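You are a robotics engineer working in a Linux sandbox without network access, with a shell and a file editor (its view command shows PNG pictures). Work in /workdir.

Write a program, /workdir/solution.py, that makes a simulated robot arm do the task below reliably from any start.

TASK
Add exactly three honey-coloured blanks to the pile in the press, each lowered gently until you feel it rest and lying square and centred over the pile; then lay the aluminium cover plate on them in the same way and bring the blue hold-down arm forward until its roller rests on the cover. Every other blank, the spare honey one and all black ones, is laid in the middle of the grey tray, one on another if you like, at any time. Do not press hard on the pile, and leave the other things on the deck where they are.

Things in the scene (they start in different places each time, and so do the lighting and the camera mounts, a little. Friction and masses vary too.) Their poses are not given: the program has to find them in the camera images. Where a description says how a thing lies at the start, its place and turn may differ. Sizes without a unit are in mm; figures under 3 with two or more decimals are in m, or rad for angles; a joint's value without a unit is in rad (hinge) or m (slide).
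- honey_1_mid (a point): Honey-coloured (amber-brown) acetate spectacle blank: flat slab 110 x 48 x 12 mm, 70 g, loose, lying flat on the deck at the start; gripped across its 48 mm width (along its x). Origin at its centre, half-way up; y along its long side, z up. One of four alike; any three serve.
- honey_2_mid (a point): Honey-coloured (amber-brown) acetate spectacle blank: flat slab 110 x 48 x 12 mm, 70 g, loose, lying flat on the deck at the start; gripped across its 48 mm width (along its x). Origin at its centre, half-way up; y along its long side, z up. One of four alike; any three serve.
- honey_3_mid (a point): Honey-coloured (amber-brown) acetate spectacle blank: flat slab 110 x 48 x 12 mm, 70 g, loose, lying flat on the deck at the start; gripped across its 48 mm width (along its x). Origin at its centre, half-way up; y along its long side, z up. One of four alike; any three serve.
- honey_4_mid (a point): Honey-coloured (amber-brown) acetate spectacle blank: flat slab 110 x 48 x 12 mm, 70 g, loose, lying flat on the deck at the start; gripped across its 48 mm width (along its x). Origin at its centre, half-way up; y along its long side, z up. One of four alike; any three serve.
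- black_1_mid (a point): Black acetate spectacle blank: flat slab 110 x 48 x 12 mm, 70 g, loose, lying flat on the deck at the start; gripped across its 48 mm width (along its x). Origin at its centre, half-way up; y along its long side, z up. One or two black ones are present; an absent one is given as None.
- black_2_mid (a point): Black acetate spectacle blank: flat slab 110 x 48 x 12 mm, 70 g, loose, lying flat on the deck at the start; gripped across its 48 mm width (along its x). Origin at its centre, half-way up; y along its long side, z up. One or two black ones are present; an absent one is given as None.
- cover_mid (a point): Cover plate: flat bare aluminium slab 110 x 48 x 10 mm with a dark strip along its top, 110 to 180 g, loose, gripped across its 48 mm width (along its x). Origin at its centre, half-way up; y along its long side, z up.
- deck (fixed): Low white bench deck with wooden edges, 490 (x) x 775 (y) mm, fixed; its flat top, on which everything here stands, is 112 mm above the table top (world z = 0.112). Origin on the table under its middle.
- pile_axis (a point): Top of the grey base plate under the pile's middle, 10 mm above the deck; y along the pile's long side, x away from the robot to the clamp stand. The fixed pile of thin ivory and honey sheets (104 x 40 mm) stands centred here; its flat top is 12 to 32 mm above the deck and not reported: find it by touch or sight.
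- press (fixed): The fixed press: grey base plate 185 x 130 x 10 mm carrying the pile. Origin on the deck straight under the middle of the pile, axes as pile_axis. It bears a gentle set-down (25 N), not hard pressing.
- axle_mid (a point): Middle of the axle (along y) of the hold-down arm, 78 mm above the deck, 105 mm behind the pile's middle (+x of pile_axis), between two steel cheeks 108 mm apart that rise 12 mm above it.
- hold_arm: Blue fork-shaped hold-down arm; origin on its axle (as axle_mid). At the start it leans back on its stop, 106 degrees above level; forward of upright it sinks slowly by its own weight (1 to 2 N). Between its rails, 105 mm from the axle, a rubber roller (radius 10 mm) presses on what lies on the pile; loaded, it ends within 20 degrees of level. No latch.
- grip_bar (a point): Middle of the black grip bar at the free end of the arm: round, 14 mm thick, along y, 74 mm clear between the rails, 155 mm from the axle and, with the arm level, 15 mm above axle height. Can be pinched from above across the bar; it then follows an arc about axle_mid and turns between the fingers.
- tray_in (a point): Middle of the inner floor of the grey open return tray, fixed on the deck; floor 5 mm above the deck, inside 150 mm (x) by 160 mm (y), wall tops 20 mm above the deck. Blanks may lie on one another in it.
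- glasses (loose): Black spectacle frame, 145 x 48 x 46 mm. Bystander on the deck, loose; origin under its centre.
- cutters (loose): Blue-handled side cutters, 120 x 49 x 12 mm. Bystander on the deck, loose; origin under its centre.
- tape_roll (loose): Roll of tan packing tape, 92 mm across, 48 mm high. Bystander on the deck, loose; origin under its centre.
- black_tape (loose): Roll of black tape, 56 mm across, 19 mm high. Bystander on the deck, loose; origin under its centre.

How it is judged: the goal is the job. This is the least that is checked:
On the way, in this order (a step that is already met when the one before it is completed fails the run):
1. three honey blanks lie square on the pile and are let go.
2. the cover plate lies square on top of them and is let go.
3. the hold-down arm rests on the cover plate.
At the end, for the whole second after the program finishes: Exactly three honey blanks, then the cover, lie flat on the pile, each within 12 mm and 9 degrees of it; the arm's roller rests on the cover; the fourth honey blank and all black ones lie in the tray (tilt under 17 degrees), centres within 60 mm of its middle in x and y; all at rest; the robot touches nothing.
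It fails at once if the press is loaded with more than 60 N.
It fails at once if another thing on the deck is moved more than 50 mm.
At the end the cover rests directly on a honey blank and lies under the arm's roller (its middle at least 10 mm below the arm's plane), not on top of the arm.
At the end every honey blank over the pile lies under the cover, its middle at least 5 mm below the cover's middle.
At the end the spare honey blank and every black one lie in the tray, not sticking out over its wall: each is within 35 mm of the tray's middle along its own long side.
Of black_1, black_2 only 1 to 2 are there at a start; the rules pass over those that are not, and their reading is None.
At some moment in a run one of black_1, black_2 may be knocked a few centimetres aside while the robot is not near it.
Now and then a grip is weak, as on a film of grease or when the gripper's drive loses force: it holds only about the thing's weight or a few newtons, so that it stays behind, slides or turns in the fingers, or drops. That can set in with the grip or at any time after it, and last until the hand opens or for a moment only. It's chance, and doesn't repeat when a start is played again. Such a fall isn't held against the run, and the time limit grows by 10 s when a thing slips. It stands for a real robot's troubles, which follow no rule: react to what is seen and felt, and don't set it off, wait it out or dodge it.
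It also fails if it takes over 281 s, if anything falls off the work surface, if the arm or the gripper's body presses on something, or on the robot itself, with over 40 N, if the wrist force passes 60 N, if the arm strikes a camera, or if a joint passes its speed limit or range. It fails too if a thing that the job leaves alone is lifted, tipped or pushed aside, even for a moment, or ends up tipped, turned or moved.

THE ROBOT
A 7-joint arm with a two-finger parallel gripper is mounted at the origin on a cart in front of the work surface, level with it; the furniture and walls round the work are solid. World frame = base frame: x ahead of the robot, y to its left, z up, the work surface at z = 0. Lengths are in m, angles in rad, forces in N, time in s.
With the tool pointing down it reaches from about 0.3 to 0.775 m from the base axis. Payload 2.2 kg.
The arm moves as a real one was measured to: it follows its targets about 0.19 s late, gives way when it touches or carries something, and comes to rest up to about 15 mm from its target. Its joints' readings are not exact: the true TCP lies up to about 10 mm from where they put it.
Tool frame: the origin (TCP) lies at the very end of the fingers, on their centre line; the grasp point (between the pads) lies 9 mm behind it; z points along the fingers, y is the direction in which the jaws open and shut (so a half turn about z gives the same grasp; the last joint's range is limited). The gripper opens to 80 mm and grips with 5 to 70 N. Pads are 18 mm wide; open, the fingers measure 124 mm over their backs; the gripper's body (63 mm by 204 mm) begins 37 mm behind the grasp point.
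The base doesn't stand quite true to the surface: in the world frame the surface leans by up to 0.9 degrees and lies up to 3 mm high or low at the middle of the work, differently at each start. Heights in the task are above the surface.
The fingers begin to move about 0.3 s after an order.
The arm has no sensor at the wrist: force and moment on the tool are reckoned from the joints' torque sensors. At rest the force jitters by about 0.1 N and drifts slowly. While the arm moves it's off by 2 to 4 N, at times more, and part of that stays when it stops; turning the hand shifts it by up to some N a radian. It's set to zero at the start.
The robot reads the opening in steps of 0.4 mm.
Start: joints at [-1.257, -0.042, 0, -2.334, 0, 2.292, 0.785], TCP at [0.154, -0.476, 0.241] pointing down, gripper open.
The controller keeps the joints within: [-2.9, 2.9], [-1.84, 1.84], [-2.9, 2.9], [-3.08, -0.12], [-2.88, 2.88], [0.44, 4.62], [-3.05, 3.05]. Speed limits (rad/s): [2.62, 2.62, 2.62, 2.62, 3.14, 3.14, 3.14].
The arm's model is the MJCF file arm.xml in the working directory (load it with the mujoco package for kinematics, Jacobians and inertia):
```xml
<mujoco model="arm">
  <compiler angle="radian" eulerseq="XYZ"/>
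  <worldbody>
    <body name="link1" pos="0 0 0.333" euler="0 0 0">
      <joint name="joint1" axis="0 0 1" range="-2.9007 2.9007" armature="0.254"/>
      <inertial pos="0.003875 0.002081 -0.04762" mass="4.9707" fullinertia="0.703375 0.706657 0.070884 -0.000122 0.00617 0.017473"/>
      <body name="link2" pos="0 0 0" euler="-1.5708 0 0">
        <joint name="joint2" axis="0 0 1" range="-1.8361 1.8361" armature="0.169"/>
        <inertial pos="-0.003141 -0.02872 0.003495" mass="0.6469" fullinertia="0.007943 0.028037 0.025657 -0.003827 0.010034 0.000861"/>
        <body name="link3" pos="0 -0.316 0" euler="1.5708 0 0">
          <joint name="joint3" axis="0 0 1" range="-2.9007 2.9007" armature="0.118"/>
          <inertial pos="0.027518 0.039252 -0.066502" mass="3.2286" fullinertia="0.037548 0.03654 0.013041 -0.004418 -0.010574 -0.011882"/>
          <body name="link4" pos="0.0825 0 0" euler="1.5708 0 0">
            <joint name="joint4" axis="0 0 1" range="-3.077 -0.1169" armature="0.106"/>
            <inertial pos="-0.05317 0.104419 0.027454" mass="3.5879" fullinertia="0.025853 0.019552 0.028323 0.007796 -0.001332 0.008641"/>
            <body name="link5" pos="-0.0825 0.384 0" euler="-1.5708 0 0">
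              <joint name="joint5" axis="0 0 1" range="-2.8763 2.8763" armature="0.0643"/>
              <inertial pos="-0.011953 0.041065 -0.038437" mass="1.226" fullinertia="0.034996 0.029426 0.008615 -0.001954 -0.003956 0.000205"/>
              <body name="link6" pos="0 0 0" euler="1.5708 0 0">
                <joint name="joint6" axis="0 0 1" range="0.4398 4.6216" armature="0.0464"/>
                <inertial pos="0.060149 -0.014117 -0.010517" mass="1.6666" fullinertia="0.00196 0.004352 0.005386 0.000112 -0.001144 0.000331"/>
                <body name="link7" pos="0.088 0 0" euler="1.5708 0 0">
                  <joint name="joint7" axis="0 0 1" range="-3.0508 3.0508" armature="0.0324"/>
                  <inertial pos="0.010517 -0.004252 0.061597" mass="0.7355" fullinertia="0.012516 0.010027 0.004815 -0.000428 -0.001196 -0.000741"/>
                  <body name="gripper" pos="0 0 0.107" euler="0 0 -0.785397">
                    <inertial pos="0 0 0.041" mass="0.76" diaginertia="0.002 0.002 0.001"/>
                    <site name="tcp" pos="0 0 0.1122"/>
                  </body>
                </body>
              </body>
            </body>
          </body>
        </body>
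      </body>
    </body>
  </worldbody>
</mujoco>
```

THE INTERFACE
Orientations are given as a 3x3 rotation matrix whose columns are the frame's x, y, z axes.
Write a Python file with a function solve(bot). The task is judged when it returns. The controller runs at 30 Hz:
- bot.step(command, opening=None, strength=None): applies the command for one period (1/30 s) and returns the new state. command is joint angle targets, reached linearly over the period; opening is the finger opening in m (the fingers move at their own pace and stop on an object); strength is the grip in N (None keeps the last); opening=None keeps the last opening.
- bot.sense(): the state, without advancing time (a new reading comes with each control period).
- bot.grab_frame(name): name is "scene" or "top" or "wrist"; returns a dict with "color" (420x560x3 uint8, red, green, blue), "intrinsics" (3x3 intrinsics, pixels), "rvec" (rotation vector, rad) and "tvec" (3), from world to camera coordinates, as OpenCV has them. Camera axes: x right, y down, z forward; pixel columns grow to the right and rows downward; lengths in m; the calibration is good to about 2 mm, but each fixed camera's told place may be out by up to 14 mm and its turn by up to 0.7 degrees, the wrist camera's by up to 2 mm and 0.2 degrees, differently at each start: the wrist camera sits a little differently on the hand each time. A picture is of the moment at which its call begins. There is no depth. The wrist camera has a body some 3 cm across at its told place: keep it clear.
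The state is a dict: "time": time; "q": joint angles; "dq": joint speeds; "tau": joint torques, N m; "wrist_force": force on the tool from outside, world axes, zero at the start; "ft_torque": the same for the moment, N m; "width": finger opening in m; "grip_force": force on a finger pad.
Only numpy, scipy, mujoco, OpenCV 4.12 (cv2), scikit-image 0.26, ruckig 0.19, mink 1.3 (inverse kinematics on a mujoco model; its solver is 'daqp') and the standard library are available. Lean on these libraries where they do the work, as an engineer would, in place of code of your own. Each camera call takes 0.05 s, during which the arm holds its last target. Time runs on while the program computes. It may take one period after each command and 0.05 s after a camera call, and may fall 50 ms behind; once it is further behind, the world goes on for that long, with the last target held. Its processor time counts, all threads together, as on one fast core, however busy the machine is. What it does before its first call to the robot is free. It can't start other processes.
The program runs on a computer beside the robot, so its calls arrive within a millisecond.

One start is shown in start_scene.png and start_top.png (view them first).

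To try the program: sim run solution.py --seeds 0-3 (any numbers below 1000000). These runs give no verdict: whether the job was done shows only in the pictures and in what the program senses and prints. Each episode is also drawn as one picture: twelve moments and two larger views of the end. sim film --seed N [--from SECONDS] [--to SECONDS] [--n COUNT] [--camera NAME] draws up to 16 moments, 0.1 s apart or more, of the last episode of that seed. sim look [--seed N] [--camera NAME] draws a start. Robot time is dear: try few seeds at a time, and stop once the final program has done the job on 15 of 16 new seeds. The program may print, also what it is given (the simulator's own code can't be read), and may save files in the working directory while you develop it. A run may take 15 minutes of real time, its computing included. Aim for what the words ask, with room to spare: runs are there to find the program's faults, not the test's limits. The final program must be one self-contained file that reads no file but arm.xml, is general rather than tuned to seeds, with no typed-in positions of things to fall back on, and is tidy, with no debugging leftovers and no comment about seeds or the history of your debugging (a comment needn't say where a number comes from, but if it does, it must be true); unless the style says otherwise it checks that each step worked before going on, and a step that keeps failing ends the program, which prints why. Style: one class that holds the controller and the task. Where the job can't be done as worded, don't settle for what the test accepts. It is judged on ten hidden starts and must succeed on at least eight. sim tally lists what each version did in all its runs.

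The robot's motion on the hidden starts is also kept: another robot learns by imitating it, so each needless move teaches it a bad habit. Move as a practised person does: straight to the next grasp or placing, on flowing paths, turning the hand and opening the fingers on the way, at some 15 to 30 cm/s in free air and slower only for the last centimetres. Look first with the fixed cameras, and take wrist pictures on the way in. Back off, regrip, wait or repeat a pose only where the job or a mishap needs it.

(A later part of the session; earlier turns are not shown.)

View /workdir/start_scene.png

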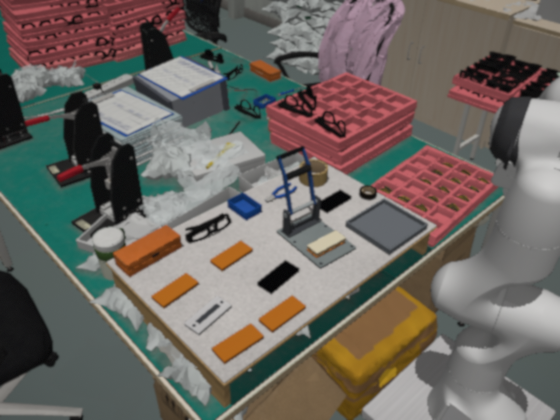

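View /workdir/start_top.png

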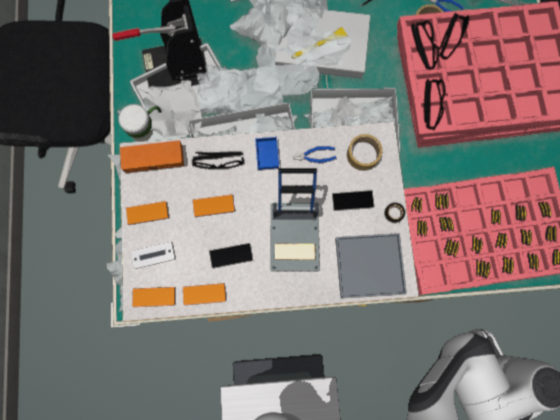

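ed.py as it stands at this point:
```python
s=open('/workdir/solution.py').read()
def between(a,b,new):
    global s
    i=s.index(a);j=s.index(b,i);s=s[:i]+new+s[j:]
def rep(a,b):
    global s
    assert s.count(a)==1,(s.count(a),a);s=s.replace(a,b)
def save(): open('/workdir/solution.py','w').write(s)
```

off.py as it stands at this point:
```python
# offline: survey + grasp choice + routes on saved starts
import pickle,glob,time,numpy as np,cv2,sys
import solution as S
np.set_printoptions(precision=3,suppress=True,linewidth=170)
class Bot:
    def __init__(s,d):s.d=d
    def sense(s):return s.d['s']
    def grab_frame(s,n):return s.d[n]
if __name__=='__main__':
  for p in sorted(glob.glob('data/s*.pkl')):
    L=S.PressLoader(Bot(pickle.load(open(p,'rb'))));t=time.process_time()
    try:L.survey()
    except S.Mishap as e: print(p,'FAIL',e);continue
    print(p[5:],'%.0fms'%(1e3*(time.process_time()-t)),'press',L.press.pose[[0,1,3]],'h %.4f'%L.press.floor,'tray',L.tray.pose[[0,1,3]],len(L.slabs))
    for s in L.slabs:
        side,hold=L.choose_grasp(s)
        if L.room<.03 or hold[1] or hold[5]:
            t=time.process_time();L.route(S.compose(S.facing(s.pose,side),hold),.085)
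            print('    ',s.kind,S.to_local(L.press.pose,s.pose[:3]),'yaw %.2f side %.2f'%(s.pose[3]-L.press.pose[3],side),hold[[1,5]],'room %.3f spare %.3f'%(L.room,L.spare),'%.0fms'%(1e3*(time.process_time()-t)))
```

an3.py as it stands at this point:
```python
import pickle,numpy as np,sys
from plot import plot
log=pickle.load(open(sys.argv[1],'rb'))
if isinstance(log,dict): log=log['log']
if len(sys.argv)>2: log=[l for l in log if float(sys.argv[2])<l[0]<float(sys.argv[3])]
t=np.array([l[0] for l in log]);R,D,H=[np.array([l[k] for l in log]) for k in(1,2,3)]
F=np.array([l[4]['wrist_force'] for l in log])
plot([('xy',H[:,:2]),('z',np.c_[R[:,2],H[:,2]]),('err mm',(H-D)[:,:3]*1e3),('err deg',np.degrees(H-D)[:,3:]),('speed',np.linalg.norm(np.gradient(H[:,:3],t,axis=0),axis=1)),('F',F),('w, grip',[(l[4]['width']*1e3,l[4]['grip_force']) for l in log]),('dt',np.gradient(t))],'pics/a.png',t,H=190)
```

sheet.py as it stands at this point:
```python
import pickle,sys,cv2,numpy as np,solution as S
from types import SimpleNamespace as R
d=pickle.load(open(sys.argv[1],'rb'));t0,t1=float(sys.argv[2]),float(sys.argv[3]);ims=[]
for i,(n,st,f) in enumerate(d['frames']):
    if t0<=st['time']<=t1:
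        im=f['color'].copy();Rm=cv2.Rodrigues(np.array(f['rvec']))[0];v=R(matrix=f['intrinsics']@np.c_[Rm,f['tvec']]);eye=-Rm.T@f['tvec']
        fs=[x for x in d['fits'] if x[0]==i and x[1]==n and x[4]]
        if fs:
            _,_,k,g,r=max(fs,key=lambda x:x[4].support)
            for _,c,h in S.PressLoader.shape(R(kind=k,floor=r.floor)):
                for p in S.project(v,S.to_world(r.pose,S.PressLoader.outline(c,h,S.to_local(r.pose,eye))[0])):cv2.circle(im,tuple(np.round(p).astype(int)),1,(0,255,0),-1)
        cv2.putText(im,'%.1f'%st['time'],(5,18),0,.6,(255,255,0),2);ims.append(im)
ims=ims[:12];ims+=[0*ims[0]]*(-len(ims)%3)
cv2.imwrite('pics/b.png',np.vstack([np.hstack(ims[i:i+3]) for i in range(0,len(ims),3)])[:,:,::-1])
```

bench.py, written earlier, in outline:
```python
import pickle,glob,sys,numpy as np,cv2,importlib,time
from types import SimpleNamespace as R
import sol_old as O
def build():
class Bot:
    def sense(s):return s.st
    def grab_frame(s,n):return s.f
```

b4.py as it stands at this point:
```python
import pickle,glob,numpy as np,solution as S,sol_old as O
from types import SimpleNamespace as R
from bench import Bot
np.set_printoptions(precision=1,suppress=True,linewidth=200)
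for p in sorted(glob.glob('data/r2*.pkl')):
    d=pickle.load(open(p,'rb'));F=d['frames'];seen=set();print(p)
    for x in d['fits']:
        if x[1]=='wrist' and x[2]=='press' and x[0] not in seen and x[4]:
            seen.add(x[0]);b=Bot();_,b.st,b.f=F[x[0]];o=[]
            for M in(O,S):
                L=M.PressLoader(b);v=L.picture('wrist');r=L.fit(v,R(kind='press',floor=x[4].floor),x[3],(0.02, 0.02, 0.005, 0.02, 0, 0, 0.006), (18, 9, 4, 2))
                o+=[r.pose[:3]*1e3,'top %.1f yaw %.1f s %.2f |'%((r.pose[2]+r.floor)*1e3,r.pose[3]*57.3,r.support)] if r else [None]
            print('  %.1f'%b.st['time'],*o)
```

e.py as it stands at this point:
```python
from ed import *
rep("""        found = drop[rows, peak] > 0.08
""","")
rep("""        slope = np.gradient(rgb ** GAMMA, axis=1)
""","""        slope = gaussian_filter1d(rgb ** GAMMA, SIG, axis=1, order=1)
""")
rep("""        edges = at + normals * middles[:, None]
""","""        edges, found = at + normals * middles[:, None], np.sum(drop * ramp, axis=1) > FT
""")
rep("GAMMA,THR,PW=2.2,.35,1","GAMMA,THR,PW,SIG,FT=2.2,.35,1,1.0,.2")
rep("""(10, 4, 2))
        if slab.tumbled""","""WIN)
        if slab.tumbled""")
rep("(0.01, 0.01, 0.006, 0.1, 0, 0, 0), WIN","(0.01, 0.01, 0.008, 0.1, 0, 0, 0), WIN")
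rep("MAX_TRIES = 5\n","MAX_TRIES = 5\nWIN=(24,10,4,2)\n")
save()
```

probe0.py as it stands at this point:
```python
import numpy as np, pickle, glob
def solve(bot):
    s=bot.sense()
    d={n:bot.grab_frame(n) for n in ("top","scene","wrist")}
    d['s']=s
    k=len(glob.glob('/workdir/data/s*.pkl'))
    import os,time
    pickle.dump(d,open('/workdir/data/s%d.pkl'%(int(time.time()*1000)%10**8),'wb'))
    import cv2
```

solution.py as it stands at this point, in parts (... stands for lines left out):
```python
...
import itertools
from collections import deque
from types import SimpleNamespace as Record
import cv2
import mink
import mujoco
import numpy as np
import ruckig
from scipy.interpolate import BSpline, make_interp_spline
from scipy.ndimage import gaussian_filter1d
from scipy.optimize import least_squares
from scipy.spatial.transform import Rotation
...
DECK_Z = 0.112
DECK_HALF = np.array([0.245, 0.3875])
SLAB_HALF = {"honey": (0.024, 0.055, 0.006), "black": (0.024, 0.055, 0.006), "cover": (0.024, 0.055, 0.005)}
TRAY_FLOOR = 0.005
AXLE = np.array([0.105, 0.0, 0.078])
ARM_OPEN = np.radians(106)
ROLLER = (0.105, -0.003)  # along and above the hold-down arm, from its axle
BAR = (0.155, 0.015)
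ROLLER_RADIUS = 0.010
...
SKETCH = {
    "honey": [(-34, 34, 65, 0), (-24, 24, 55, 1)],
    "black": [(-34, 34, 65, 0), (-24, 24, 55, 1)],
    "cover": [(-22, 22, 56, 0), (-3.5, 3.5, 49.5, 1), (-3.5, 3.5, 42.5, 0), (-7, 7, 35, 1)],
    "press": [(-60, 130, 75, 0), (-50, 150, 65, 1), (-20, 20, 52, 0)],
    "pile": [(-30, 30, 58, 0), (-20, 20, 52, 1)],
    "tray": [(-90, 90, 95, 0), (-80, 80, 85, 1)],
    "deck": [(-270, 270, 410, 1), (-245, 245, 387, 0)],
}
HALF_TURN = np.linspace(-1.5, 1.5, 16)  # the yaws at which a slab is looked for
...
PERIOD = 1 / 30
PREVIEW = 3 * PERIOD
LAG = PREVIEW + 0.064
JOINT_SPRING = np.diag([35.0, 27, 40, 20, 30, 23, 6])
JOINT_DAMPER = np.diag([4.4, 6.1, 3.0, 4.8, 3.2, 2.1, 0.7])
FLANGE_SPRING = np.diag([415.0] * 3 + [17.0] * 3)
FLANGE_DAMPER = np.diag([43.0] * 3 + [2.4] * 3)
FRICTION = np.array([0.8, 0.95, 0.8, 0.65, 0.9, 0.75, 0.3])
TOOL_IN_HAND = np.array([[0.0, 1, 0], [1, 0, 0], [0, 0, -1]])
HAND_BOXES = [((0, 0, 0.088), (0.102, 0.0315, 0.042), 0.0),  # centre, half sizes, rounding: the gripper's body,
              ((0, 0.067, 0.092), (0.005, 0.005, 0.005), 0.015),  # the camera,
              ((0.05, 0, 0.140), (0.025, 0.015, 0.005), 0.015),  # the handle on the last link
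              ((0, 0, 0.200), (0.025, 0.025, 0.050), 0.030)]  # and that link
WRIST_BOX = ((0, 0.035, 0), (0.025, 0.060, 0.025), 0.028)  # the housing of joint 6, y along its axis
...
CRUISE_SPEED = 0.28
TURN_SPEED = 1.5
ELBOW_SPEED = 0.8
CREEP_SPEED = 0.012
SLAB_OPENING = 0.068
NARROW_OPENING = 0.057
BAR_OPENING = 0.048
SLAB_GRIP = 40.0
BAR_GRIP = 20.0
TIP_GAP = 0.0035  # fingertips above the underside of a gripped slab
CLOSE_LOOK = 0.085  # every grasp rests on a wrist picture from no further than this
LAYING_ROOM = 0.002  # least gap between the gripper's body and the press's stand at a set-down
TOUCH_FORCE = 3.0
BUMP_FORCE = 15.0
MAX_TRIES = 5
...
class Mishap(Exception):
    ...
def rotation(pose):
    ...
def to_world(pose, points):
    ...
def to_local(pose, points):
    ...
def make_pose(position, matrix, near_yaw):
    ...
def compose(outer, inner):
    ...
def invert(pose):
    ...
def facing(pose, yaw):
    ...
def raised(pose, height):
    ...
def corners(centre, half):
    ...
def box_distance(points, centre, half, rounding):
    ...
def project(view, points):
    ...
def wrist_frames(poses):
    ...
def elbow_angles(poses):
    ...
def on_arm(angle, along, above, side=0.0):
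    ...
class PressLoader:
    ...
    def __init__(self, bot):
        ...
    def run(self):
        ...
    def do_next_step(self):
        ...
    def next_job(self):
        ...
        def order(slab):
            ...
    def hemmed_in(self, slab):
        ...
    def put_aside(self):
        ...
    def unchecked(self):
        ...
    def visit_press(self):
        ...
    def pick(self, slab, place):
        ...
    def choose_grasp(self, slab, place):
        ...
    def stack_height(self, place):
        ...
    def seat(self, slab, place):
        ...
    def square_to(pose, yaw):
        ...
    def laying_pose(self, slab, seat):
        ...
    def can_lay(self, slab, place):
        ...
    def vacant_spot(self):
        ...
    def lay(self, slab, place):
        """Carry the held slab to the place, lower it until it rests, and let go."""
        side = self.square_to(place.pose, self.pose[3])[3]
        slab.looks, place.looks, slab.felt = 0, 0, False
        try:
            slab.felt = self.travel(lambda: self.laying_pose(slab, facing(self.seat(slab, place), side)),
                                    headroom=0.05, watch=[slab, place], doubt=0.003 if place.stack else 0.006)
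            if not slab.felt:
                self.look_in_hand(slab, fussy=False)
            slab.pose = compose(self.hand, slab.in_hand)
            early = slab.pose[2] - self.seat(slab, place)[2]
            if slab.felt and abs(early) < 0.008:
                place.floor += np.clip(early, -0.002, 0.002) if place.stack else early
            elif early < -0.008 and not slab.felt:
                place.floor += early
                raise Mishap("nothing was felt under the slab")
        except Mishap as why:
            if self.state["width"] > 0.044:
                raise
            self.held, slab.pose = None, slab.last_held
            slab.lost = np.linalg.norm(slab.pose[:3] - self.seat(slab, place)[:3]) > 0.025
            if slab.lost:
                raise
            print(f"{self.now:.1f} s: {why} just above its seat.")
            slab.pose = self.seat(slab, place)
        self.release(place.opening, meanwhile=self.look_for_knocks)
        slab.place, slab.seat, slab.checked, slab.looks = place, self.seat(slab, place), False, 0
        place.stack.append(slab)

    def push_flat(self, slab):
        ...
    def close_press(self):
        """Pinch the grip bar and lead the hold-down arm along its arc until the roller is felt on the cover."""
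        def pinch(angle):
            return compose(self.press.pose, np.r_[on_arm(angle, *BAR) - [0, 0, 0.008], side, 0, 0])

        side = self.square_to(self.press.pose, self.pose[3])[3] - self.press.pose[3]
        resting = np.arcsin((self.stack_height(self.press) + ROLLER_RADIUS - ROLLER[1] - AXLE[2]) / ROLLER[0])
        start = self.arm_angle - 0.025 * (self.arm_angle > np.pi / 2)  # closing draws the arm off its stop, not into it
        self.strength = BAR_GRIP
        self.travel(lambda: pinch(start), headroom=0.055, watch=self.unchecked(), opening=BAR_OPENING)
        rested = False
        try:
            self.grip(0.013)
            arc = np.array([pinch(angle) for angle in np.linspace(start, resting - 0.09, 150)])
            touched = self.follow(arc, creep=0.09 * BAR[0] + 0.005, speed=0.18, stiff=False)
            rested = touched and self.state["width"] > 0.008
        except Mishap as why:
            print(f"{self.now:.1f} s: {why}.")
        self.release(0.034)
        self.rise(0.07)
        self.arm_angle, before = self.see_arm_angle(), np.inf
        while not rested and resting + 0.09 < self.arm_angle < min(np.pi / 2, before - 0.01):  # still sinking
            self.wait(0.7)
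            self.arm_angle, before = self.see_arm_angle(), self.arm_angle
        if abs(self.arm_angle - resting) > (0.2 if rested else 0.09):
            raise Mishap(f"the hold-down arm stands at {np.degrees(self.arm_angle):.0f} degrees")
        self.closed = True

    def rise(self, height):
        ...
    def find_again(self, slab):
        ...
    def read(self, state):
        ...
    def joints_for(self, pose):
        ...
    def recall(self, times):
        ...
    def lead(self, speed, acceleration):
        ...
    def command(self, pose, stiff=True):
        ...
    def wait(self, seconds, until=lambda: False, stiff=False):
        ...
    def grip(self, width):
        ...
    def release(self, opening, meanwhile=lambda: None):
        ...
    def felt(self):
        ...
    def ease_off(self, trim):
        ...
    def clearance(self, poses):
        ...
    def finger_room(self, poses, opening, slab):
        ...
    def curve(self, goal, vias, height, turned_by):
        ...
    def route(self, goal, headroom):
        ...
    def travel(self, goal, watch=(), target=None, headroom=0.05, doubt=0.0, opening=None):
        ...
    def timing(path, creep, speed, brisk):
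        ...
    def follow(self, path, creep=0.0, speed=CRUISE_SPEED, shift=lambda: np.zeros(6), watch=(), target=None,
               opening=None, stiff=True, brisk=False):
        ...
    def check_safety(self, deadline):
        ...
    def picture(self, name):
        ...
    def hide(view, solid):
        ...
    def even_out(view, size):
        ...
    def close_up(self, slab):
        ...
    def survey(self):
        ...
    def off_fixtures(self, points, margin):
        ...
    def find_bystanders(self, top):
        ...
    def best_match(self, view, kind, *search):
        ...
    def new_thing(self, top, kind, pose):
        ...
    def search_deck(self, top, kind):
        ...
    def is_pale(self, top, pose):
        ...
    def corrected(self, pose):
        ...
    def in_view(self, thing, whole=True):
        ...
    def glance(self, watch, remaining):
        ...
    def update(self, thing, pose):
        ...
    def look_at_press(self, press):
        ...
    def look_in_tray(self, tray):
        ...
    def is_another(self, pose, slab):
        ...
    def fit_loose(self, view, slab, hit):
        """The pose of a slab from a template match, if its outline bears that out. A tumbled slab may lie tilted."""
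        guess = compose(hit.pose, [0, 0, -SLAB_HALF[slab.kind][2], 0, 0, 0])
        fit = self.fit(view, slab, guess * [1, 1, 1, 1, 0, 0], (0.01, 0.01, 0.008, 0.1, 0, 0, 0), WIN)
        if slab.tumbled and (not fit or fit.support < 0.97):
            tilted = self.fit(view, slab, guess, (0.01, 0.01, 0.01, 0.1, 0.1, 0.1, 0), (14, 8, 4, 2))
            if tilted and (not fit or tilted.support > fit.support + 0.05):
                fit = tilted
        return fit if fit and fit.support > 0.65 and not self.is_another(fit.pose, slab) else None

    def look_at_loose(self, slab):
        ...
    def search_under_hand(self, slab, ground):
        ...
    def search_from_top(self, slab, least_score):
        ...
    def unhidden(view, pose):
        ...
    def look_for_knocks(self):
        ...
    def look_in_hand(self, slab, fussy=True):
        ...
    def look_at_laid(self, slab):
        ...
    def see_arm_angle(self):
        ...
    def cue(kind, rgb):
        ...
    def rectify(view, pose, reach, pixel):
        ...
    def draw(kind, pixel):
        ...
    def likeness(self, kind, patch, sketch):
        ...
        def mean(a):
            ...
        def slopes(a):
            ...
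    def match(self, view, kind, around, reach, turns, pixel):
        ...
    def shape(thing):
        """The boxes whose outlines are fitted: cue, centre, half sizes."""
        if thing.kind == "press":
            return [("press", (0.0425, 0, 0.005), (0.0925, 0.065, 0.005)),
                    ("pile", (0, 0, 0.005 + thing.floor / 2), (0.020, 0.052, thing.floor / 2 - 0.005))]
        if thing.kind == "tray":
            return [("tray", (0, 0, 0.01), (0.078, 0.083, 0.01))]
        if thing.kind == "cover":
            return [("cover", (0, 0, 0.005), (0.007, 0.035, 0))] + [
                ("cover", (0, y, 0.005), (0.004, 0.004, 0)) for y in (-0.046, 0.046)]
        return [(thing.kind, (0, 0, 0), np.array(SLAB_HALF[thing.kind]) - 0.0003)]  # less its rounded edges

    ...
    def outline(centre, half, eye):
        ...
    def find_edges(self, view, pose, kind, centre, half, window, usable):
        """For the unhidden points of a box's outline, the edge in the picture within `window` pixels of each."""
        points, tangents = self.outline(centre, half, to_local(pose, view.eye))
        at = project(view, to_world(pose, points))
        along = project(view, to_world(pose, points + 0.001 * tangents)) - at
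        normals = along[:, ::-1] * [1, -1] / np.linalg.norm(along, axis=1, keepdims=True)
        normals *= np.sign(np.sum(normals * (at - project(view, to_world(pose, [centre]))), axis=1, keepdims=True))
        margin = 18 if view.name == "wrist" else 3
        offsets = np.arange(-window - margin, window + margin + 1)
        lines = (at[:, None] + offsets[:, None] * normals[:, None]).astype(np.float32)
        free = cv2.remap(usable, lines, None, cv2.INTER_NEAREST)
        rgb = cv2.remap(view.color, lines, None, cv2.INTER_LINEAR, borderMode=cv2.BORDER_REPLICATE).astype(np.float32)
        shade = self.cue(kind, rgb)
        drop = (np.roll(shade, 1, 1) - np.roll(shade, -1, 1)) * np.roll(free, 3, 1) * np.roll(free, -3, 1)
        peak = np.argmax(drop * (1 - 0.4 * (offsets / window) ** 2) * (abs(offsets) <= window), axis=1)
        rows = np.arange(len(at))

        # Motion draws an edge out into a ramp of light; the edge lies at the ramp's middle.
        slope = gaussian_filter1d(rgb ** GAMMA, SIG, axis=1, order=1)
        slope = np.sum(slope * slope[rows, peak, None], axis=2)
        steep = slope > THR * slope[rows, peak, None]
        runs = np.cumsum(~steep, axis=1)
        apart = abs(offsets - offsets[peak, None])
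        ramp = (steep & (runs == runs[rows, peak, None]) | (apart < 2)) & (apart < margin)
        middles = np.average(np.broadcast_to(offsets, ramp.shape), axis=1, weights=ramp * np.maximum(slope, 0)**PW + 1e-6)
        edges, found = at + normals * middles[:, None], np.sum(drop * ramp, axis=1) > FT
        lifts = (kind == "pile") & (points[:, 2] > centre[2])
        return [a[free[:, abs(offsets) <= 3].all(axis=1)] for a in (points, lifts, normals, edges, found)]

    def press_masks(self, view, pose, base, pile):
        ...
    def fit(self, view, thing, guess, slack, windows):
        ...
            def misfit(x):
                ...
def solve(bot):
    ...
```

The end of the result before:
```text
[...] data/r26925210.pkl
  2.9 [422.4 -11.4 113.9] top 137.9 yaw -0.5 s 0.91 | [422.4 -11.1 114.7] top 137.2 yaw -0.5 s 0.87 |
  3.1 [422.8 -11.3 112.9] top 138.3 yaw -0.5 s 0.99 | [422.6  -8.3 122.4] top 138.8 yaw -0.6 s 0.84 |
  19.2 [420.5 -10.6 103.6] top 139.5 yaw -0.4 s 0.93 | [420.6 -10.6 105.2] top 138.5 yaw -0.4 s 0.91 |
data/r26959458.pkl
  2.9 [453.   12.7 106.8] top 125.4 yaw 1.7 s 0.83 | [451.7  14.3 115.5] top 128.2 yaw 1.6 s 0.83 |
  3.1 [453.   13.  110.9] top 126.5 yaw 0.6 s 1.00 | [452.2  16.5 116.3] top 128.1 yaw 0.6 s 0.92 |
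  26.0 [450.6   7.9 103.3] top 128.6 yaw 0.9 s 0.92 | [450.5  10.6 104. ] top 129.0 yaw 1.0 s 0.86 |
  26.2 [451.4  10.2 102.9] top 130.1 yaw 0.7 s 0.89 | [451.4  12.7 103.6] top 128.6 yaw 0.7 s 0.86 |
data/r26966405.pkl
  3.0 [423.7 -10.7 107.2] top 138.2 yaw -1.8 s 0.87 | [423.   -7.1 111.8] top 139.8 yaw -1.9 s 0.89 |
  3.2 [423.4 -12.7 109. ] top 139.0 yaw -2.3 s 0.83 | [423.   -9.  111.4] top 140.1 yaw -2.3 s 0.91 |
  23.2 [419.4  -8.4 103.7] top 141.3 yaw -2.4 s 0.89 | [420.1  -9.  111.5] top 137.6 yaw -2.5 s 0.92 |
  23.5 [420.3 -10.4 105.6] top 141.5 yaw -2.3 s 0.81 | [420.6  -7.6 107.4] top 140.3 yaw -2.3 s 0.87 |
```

```bash
cd /workdir && cat > e.py <<'EOF'
from ed import *
rep("WIN=(24,10,4,2)\n","")
rep("GAMMA,THR,PW,SIG,FT=2.2,.35,1,1.0,.2\n","")
rep("0, 0, 0), WIN)","0, 0, 0), (24, 10, 4, 2))")
rep("rgb ** GAMMA, SIG,","rgb ** 2.2, 1,")
rep("THR *","0.35 *")
rep("> FT","> 0.2")
rep("""        middles = np.average(np.broadcast_to(offsets, ramp.shape), axis=1, weights=ramp * np.maximum(slope, 0)**PW + 1e-6)
        edges, found = at + normals * middles[:, None], np.sum(drop * ramp, axis=1) > 0.2
""","""        weights = ramp * (np.maximum(slope, 0) + 1e-6)
        edges = at + normals * (weights @ offsets / weights.sum(axis=1))[:, None]
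        found = np.sum(drop * ramp, axis=1) > 0.2
""")
rep("- 0.0003)]","- 0.0002)]")
rep("if slab.felt and abs(early) < 0.008:","if slab.felt and abs(early) < (0.008 if place.stack else 0.014):")
save()
EOF
python e.py; python bench.py solution; cat > t9.py <<'EOF'
import pickle,glob,numpy as np,solution as S,sol_old as O
from off import Bot
D=[]
for p in sorted(glob.glob('data/s*.pkl')):
    d=pickle.load(open(p,'rb'));r=[]
    for M in(O,S):
        L=M.PressLoader(Bot(d));L.survey();r.append((np.array([t.pose[[0,1,3]] for t in [L.press,L.tray]+L.slabs]),L.press.floor))
    D.append(np.r_[abs(r[0][0]-r[1][0]).max(0),abs(r[0][1]-r[1][1])])
print((np.percentile(D,[50,90,100],axis=0)*[1e3,1e3,57,1e3]).round(2))
EOF
python t9.py; python an3.py data/r26966405.pkl 58 66; python sheet.py data/r26925210.pkl 56 62
```

View /workdir/pics/a.png

View /workdir/pics/b.png

```text
ms each 29
far 0 75 miss 0 mean [-0.1 -0.8  0.2  0.1] sd [0.9 0.9 1.3 0.2] max [3.7 3.3 3.9 1. ]
far 1 28 miss 0 mean [-0.4 -1.   0.7  0.1] sd [0.8 0.9 1.3 0.2] max [1.6 2.6 6.4 0.6]
far 2 20 miss 0 mean [-0.  -0.9  1.1  0. ] sd [0.5 0.9 1.  0.2] max [1.1 2.1 3.7 0.4]
near 0 46 miss 0 mean [-0.5 -0.7  0.3  0.1] sd [0.5 0.7 2.2 0.2] max [ 1.6  2.2 13.4  1.1]
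near 1 26 miss 0 mean [-0.3 -0.5  0.8  0.1] sd [0.7 0.5 1.6 0.1] max [1.6 1.6 6.5 0.4]
near 2 14 miss 0 mean [ 0.1 -0.7  0.9  0. ] sd [0.4 0.4 0.9 0.2] max [0.8 1.3 2.4 0.4]
err vs vel (ms) [np.float64(-1.5), np.float64(1.6), np.float64(0.3)]
[[1.21 1.31 0.55 0.64]
 [1.95 2.15 1.09 1.93]
 [5.22 5.5  2.69 3.79]]
```

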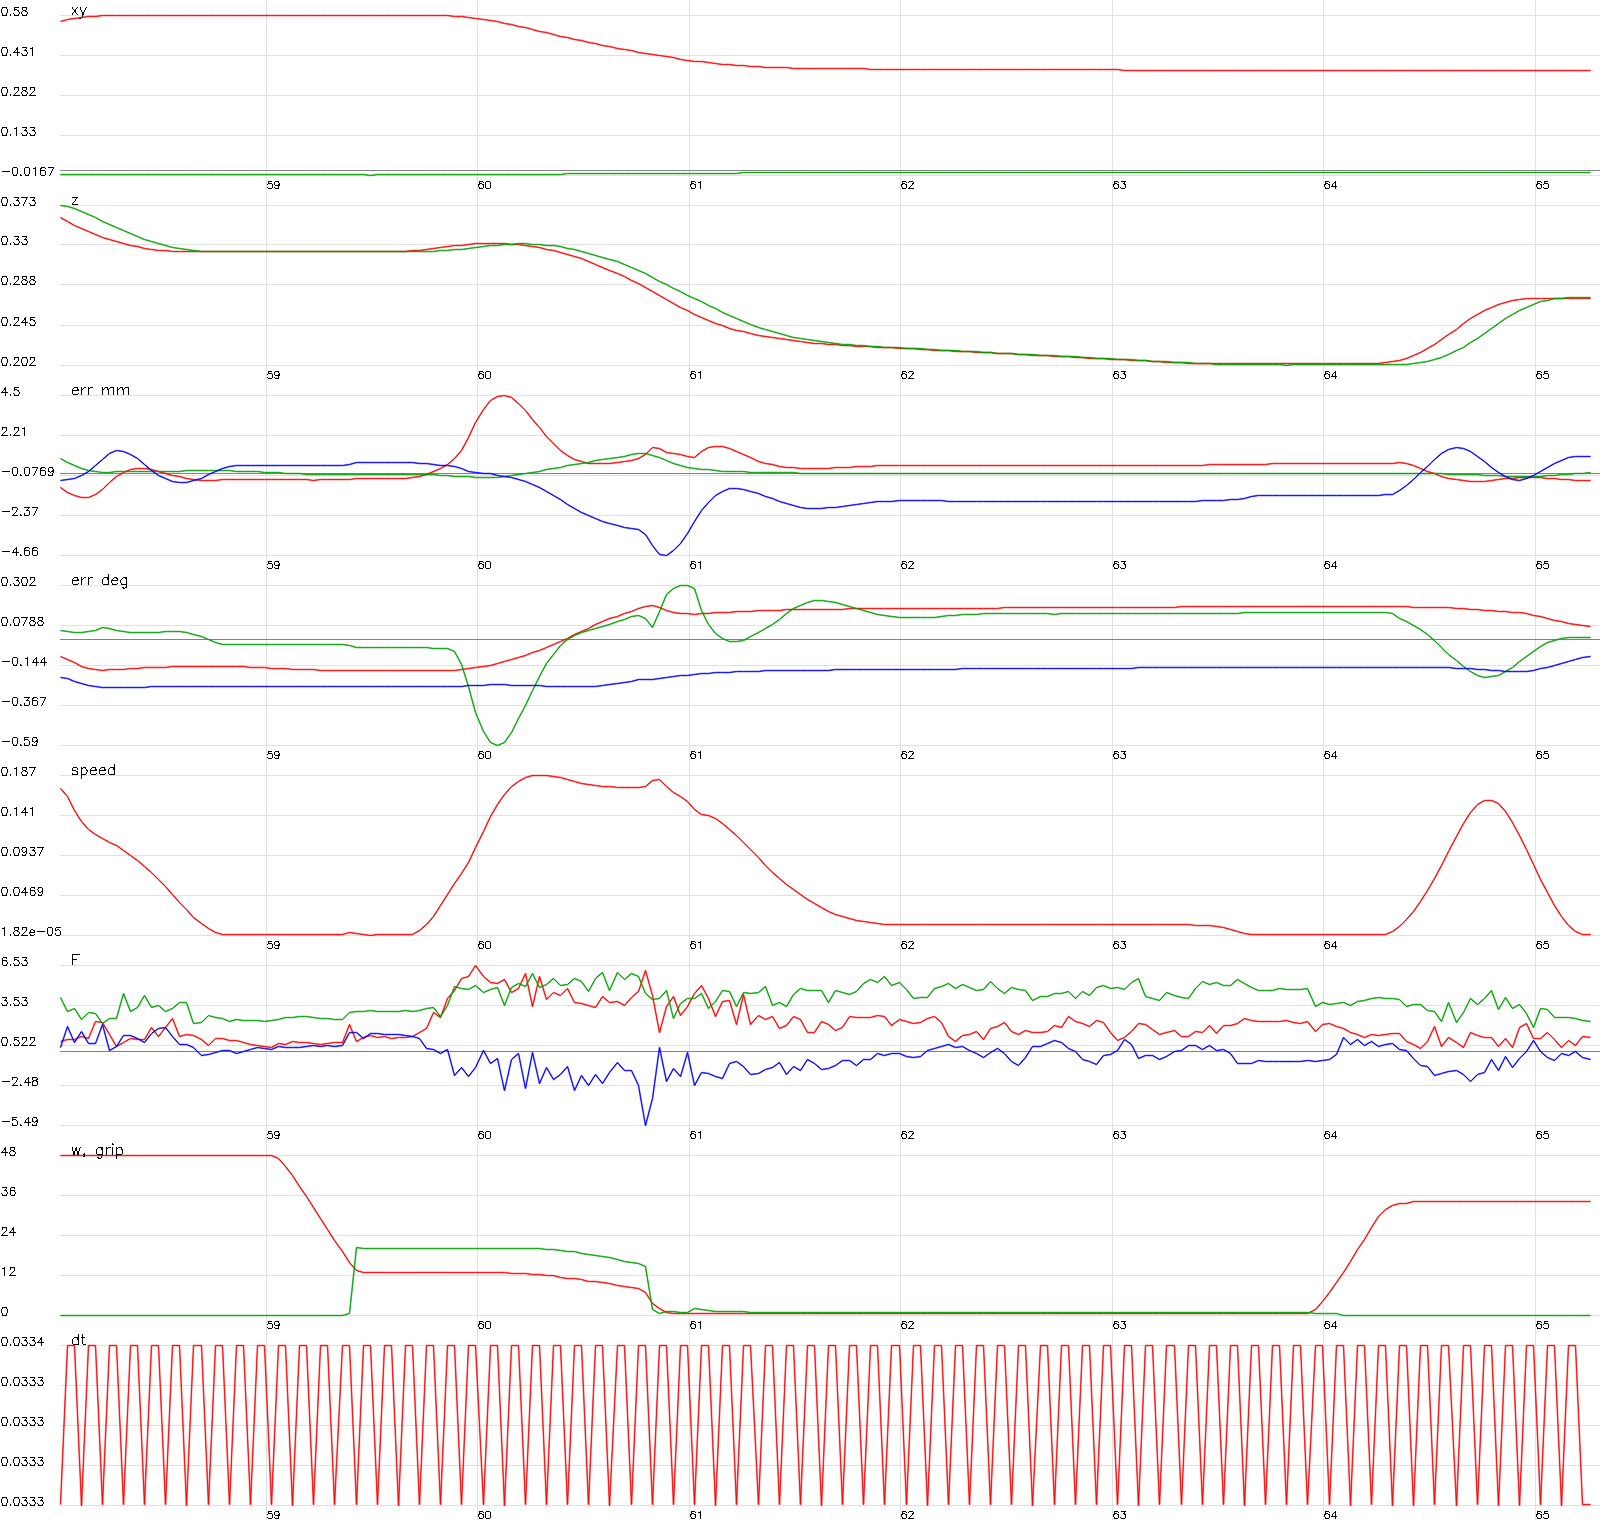

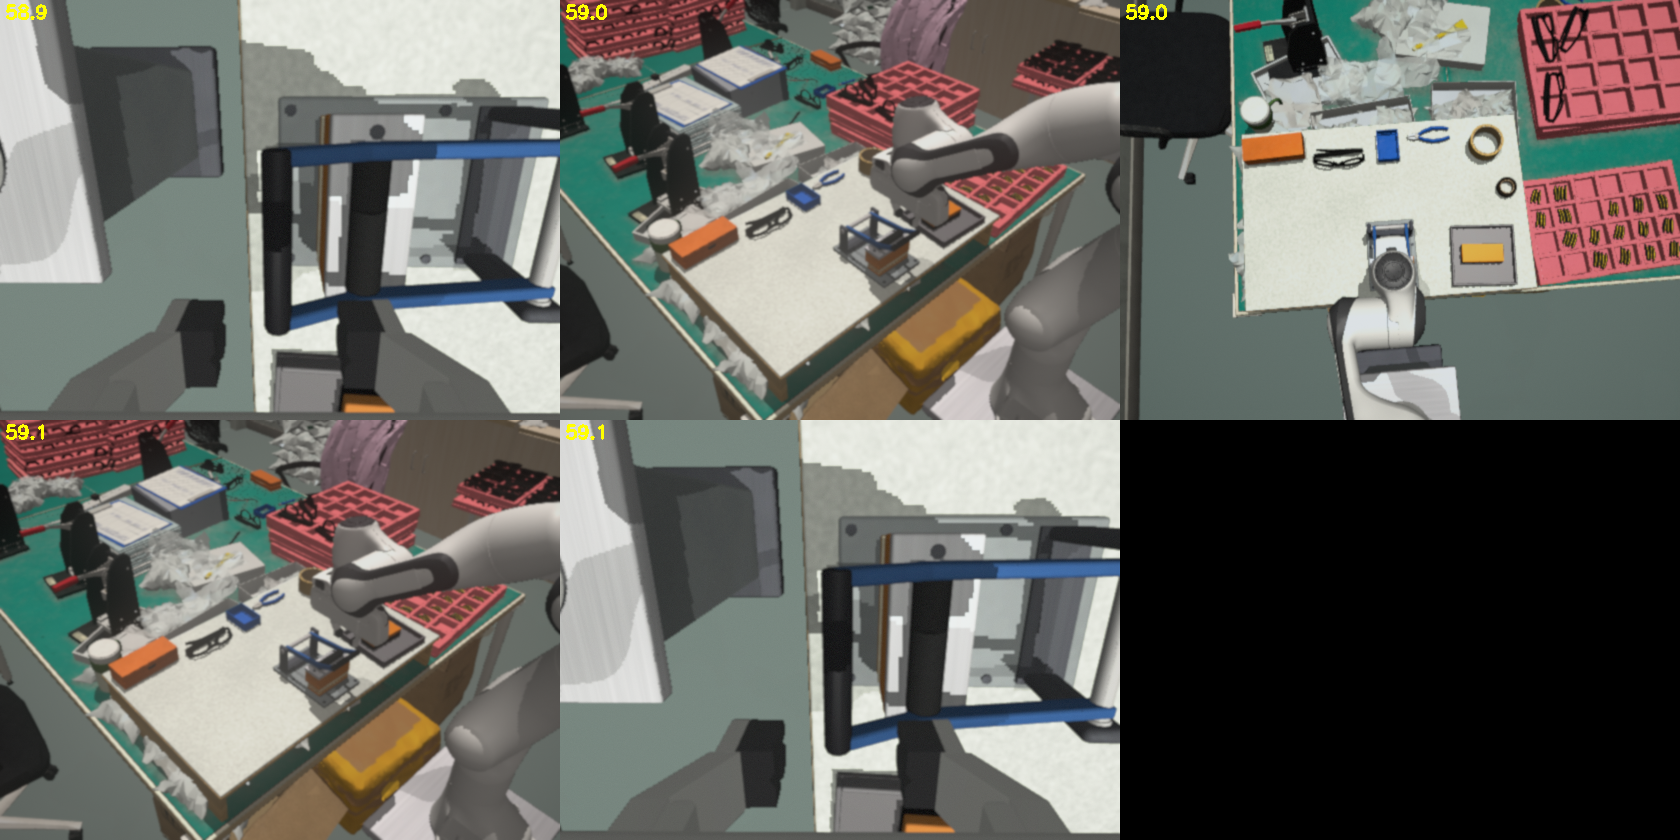

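```bash
cd /workdir && cat > e.py <<'EOF'
from ed import *
rep("while not rested and resting + 0.09 < self.arm_angle < min(np.pi / 2, before - 0.01):  # still sinking","while not rested and self.arm_angle < min(np.pi / 2, before - 0.01):  # it may still be sinking")
rep("> (0.2 if rested else 0.09):","> 0.2:")
save()
EOF
python e.py; cat > t10.py <<'EOF'
import pickle,glob,numpy as np,solution as S,sol_old as O
from off import Bot
from bench import B
np.set_printoptions(precision=1,suppress=True,linewidth=200)
for p in sorted(glob.glob('data/s*.pkl')):
    d=pickle.load(open(p,'rb'));r=[]
    for M in(O,S):
        L=M.PressLoader(Bot(d));L.survey();T=[L.press,L.tray]+L.slabs;r.append(np.array([t.pose[[0,1,3]] for t in T]))
    e=(r[1]-r[0])*[1e3,1e3,57]
    for t,x in zip(T,e):
        if abs(x[:2]).max()>2 or abs(x[2])>1.2:print(p,t.kind,x)
res={O:[],S:[]}
for p in sorted({c['run'] for c in B}):
    d=pickle.load(open(p,'rb'));dd={n:f for n,st,f in d['frames'][:3]};dd['s']=d['frames'][0][1]
    for M in(O,S):
        L=M.PressLoader(Bot(dd))
        try:L.survey()
        except M.Mishap:continue
        X=[]
        for s in L.slabs:
            c=[c for c in B if c['run']==p and c['kind']==s.kind and np.linalg.norm(c['truth'][:2]-s.pose[:2])<.04]
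            if c:X.append(np.r_[s.pose[:2],(S.facing(c[0]['truth'],s.pose[3])-s.pose)[[0,1,3]]*[1e3,1e3,57]])
        X=np.array(X)
        if len(X)>4:
            A=np.c_[np.ones(len(X)),X[:,:2]];res[M]+=list(X[:,2:]-A@np.linalg.lstsq(A,X[:,2:],rcond=None)[0])
for M in res:print(M.__name__,np.percentile(np.abs(res[M]),[50,90],axis=0).round(2).tolist())
EOF
python t10.py
```

```text
data/s23524480.pkl honey [ 0.5  2.1 -0.2]
data/s23524480.pkl honey [ 0.6  2.6 -0. ]
data/s23526049.pkl tray [ 3.3 -2.2  0.5]
data/s23532764.pkl tray [ 0.1 -2.1 -0.2]
data/s23540172.pkl tray [-5.2 -2.7 -0.4]
data/s23542683.pkl tray [-4.   1.2 -0.2]
data/s26402317.pkl tray [1.6 5.5 0.5]
data/s26402317.pkl honey [-0.7 -2.6  0.7]
data/s26402317.pkl honey [-0.5 -2.2  0.1]
data/s26402317.pkl honey [-1.1 -2.5  0.1]
data/s26407192.pkl honey [ 0.5  0.7 -1.3]
data/s26429549.pkl tray [-1.  -1.2  1.2]
data/s26438463.pkl tray [1.5 0.5 1.9]
data/s26454488.pkl tray [-2.   2.2 -2.7]
data/s26460970.pkl tray [ 1.2 -0.1 -2.3]
data/s26460970.pkl honey [-2.   0.5  0.1]
data/s26466029.pkl honey [0.3 2.9 0.2]
data/s26466029.pkl honey [-0.2  2.2 -0.1]
sol_old [[0.41, 0.3, 0.1], [0.88, 0.71, 0.23]]
solution [[0.4, 0.31, 0.13], [0.97, 0.85, 0.41]]
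```

```bash
cd /workdir && cp solution.py keep.py; for v in "2.2 0.7 1 3" "2.2 0.7 2 3" "2.2 0.7 1 2" "2.0 0.6 2 3"; do set -- $v; sed -e "s/rgb \*\* 2.2, 1,/rgb ** $1, $2,/; s/(np.maximum(slope, 0) + 1e-6)/(np.maximum(slope, 0)**$3 + 1e-6)/; s/\"wrist\" else 3/\"wrist\" else $4/" keep.py > solution.py; echo == $v; python t10.py | tail -12; done; cp keep.py solution.py
```

```text
== 2.2 0.7 1 3
data/s26402317.pkl honey [-0.8 -2.3  0.4]
data/s26402317.pkl honey [-0.4 -2.1  0.1]
data/s26402317.pkl honey [-1.  -2.2  0.1]
data/s26429549.pkl tray [-1.1 -0.6  1.3]
data/s26442523.pkl honey [1.2 2.  0.3]
data/s26454488.pkl tray [-1.9  2.1 -2.8]
data/s26454488.pkl honey [ 0.4 -0.2  1.4]
data/s26460970.pkl tray [ 0.4 -0.8 -1.4]
data/s26460970.pkl honey [-2.1  0.3  0.2]
data/s26466029.pkl honey [-0.2  2.1  0.1]
sol_old [[0.41, 0.3, 0.1], [0.88, 0.71, 0.23]]
solution [[0.41, 0.27, 0.12], [0.92, 0.77, 0.3]]
== 2.2 0.7 2 3
data/s26429549.pkl tray [-1.3 -0.8  1.5]
data/s26430018.pkl tray [-0.4  2.5  0.1]
data/s26442523.pkl tray [-2.3  1.5 -1.4]
data/s26442523.pkl honey [1.3 2.2 0.1]
data/s26454488.pkl tray [-1.9  1.9 -3.2]
data/s26454488.pkl honey [ 0.9 -0.4  1.2]
data/s26460970.pkl honey [-2.2  0.4  0.2]
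data/s26463260.pkl tray [-0.6  0.9 -1.6]
data/s26466029.pkl honey [0.4 2.8 0.1]
data/s26466029.pkl honey [-0.3  2.3  0. ]
sol_old [[0.41, 0.3, 0.1], [0.88, 0.71, 0.23]]
solution [[0.39, 0.32, 0.11], [0.95, 0.72, 0.27]]
== 2.2 0.7 1 2
data/s23524480.pkl honey [0.5 2.4 0.1]
data/s23524480.pkl honey [0.4 2.2 0.2]
data/s26402317.pkl tray [0.  4.9 0.2]
data/s26402317.pkl honey [-0.7 -2.   0.1]
data/s26442523.pkl tray [-1.  -2.1 -0.3]
data/s26466029.pkl honey [-0.1  2.1  0.1]
data/s26472745.pkl tray [-2.1 -0.3 -0.5]
sol_old [[0.41, 0.3, 0.1], [0.88, 0.71, 0.23]]
solution [[0.43, 0.29, 0.23], [0.88, 0.8, 0.45]]
== 2.0 0.6 2 3
data/s26402317.pkl honey [-1.  -2.2  0. ]
data/s26429549.pkl tray [-1.4 -0.7  1.3]
data/s26430018.pkl tray [-0.4  2.4  0.1]
data/s26438463.pkl tray [-0.8  2.   0. ]
data/s26442523.pkl tray [-2.2  1.2 -1.5]
data/s26454488.pkl tray [-2.   1.9 -3.1]
data/s26454488.pkl honey [ 0.5 -0.3  1.3]
data/s26463260.pkl tray [-0.7  0.8 -1.5]
data/s26466029.pkl honey [0.4 2.7 0.1]
data/s26466029.pkl honey [-0.2  2.2  0.1]
sol_old [[0.41, 0.3, 0.1], [0.88, 0.71, 0.23]]
solution [[0.4, 0.31, 0.11], [0.94, 0.74, 0.28]]
```

```bash
cd /workdir && sed -i 's/rgb \*\* 2.2, 1,/rgb ** 2.2, 0.7,/' solution.py && python b4.py | tail -10 && python mkdev.py && sim run dev.py --seeds 30,32,33,34
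```

```text
data/r26959458.pkl
  2.9 [453.   12.7 106.8] top 125.4 yaw 1.7 s 0.83 | [452.   12.8 112.7] top 127.7 yaw 1.5 s 0.87 |
  3.1 [453.   13.  110.9] top 126.5 yaw 0.6 s 1.00 | [452.2  16.5 116.1] top 128.0 yaw 0.6 s 0.92 |
  26.0 [450.6   7.9 103.3] top 128.6 yaw 0.9 s 0.92 | [451.    8.7 107.1] top 126.6 yaw 0.6 s 0.87 |
  26.2 [451.4  10.2 102.9] top 130.1 yaw 0.7 s 0.89 | [451.4  12.6 103.1] top 128.7 yaw 0.7 s 0.86 |
data/r26966405.pkl
  3.0 [423.7 -10.7 107.2] top 138.2 yaw -1.8 s 0.87 | [423.1  -7.  111.7] top 139.6 yaw -1.8 s 0.87 |
  3.2 [423.4 -12.7 109. ] top 139.0 yaw -2.3 s 0.83 | [423.   -8.9 111.7] top 140.2 yaw -2.3 s 0.90 |
  23.2 [419.4  -8.4 103.7] top 141.3 yaw -2.4 s 0.89 | [420.   -9.  111.3] top 138.3 yaw -2.4 s 0.93 |
  23.5 [420.3 -10.4 105.6] top 141.5 yaw -2.3 s 0.81 | [421.3  -8.4 112.7] top 137.0 yaw -2.4 s 0.85 |
seed 30: ran (54.16 s, 0.29 s of it while the program computed)
  peaks (forces smoothed over 0.04 s; joint_speed as a share of its limit): {'wrist_N': 8.09, 'joint_speed': 0.31}
  printed:
    Done after 53 s.
    r27892814 t-4.8 t+2.0 p+2.0 p-0.1 p-0.2 p-1.4 touch -0.2/-0.7 w13.3 arm 6.0 want -0.7 | err [5.4 4.3 5.5]
    weak [(43.9, 9.0)]
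    laid: [ 1.1 -1.6  0.1] [ 1.4 -4.   0.5] [ 1.7 -1.2 -0. ] [ 1.6 -0.1  0.1] [ 1.1 -1.2 -0. ] [ 0.6 -0.6 -0. ]
seed 32: ran (57.58 s, 0.39 s of it while the program computed)
  peaks (forces smoothed over 0.04 s; joint_speed as a share of its limit): {'wrist_N': 9.43, 'joint_speed': 0.38}
  printed:
    Done after 56 s.
    r27907653 t+4.5 t-2.0 p+2.2 p+0.7 p-0.1 p-0.0 touch 4.4/5.7 w13.3 arm 9.0 want 5.7 | err [5.1 4.1 5.9]
    weak []
    laid: [1.7 2.7 0.3] [ 0.8 -1.3 -0.1] [ 1.4 -1.3 -0.2] [ 1.1 -0.9  0.4] [ 1.3 -1.2  0. ] [-1.7  1.4 -0.4]
seed 33: ran (54.66 s, 0.29 s of it while the program computed)
  peaks (forces smoothed over 0.04 s; joint_speed as a share of its limit): {'wrist_N': 8.06, 'joint_speed': 0.32}
  printed:
    Done after 53 s.
    r27908687 t-4.2 t+1.8 p+1.7 p+0.0 p+0.0 p+0.3 touch -0.8/-1.6 w13.3 arm 4.0 want -1.6 | err [5.4 3.9 5.8]
    weak []
    laid: [ 1.3 -1.7  0.3] [ 1.2 -1.1  0. ] [ 1.4  0.8 -0.2] [ 1.4 -0.2  0.2] [ 0.8  0.1 -0.1] [-0.1 -1.2 -0.2]
seed 34: ran (55.7 s, 0.27 s of it while the program computed)
  peaks (forces smoothed over 0.04 s; joint_speed as a share of its limit): {'wrist_N': 6.84, 'joint_speed': 0.31}
  printed:
    Done after 54 s.
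    r27890449 t-2.0 t+0.7 p+1.9 p+0.2 p-0.5 p+1.0 touch 2.1/1.9 w13.3 arm 4.5 want 1.9 | err [5.4 3.7 5.6]
    weak []
    laid: [0.5 1.1 0.1] [ 0.3 -1.   0.2] [0.5 0.1 0.2] [0.1 1.2 0.5] [ 0.1 -0.4  0.4] [ 0.1 -1.4  0.2]
seed 30 drawn, picture: /workdir/pics/film_78_30.png
seed 32 drawn, picture: /workdir/pics/film_78_32.png
seed 33 drawn, picture: /workdir/pics/film_78_33.png
seed 34 drawn, picture: /workdir/pics/film_78_34.png
4 run
```

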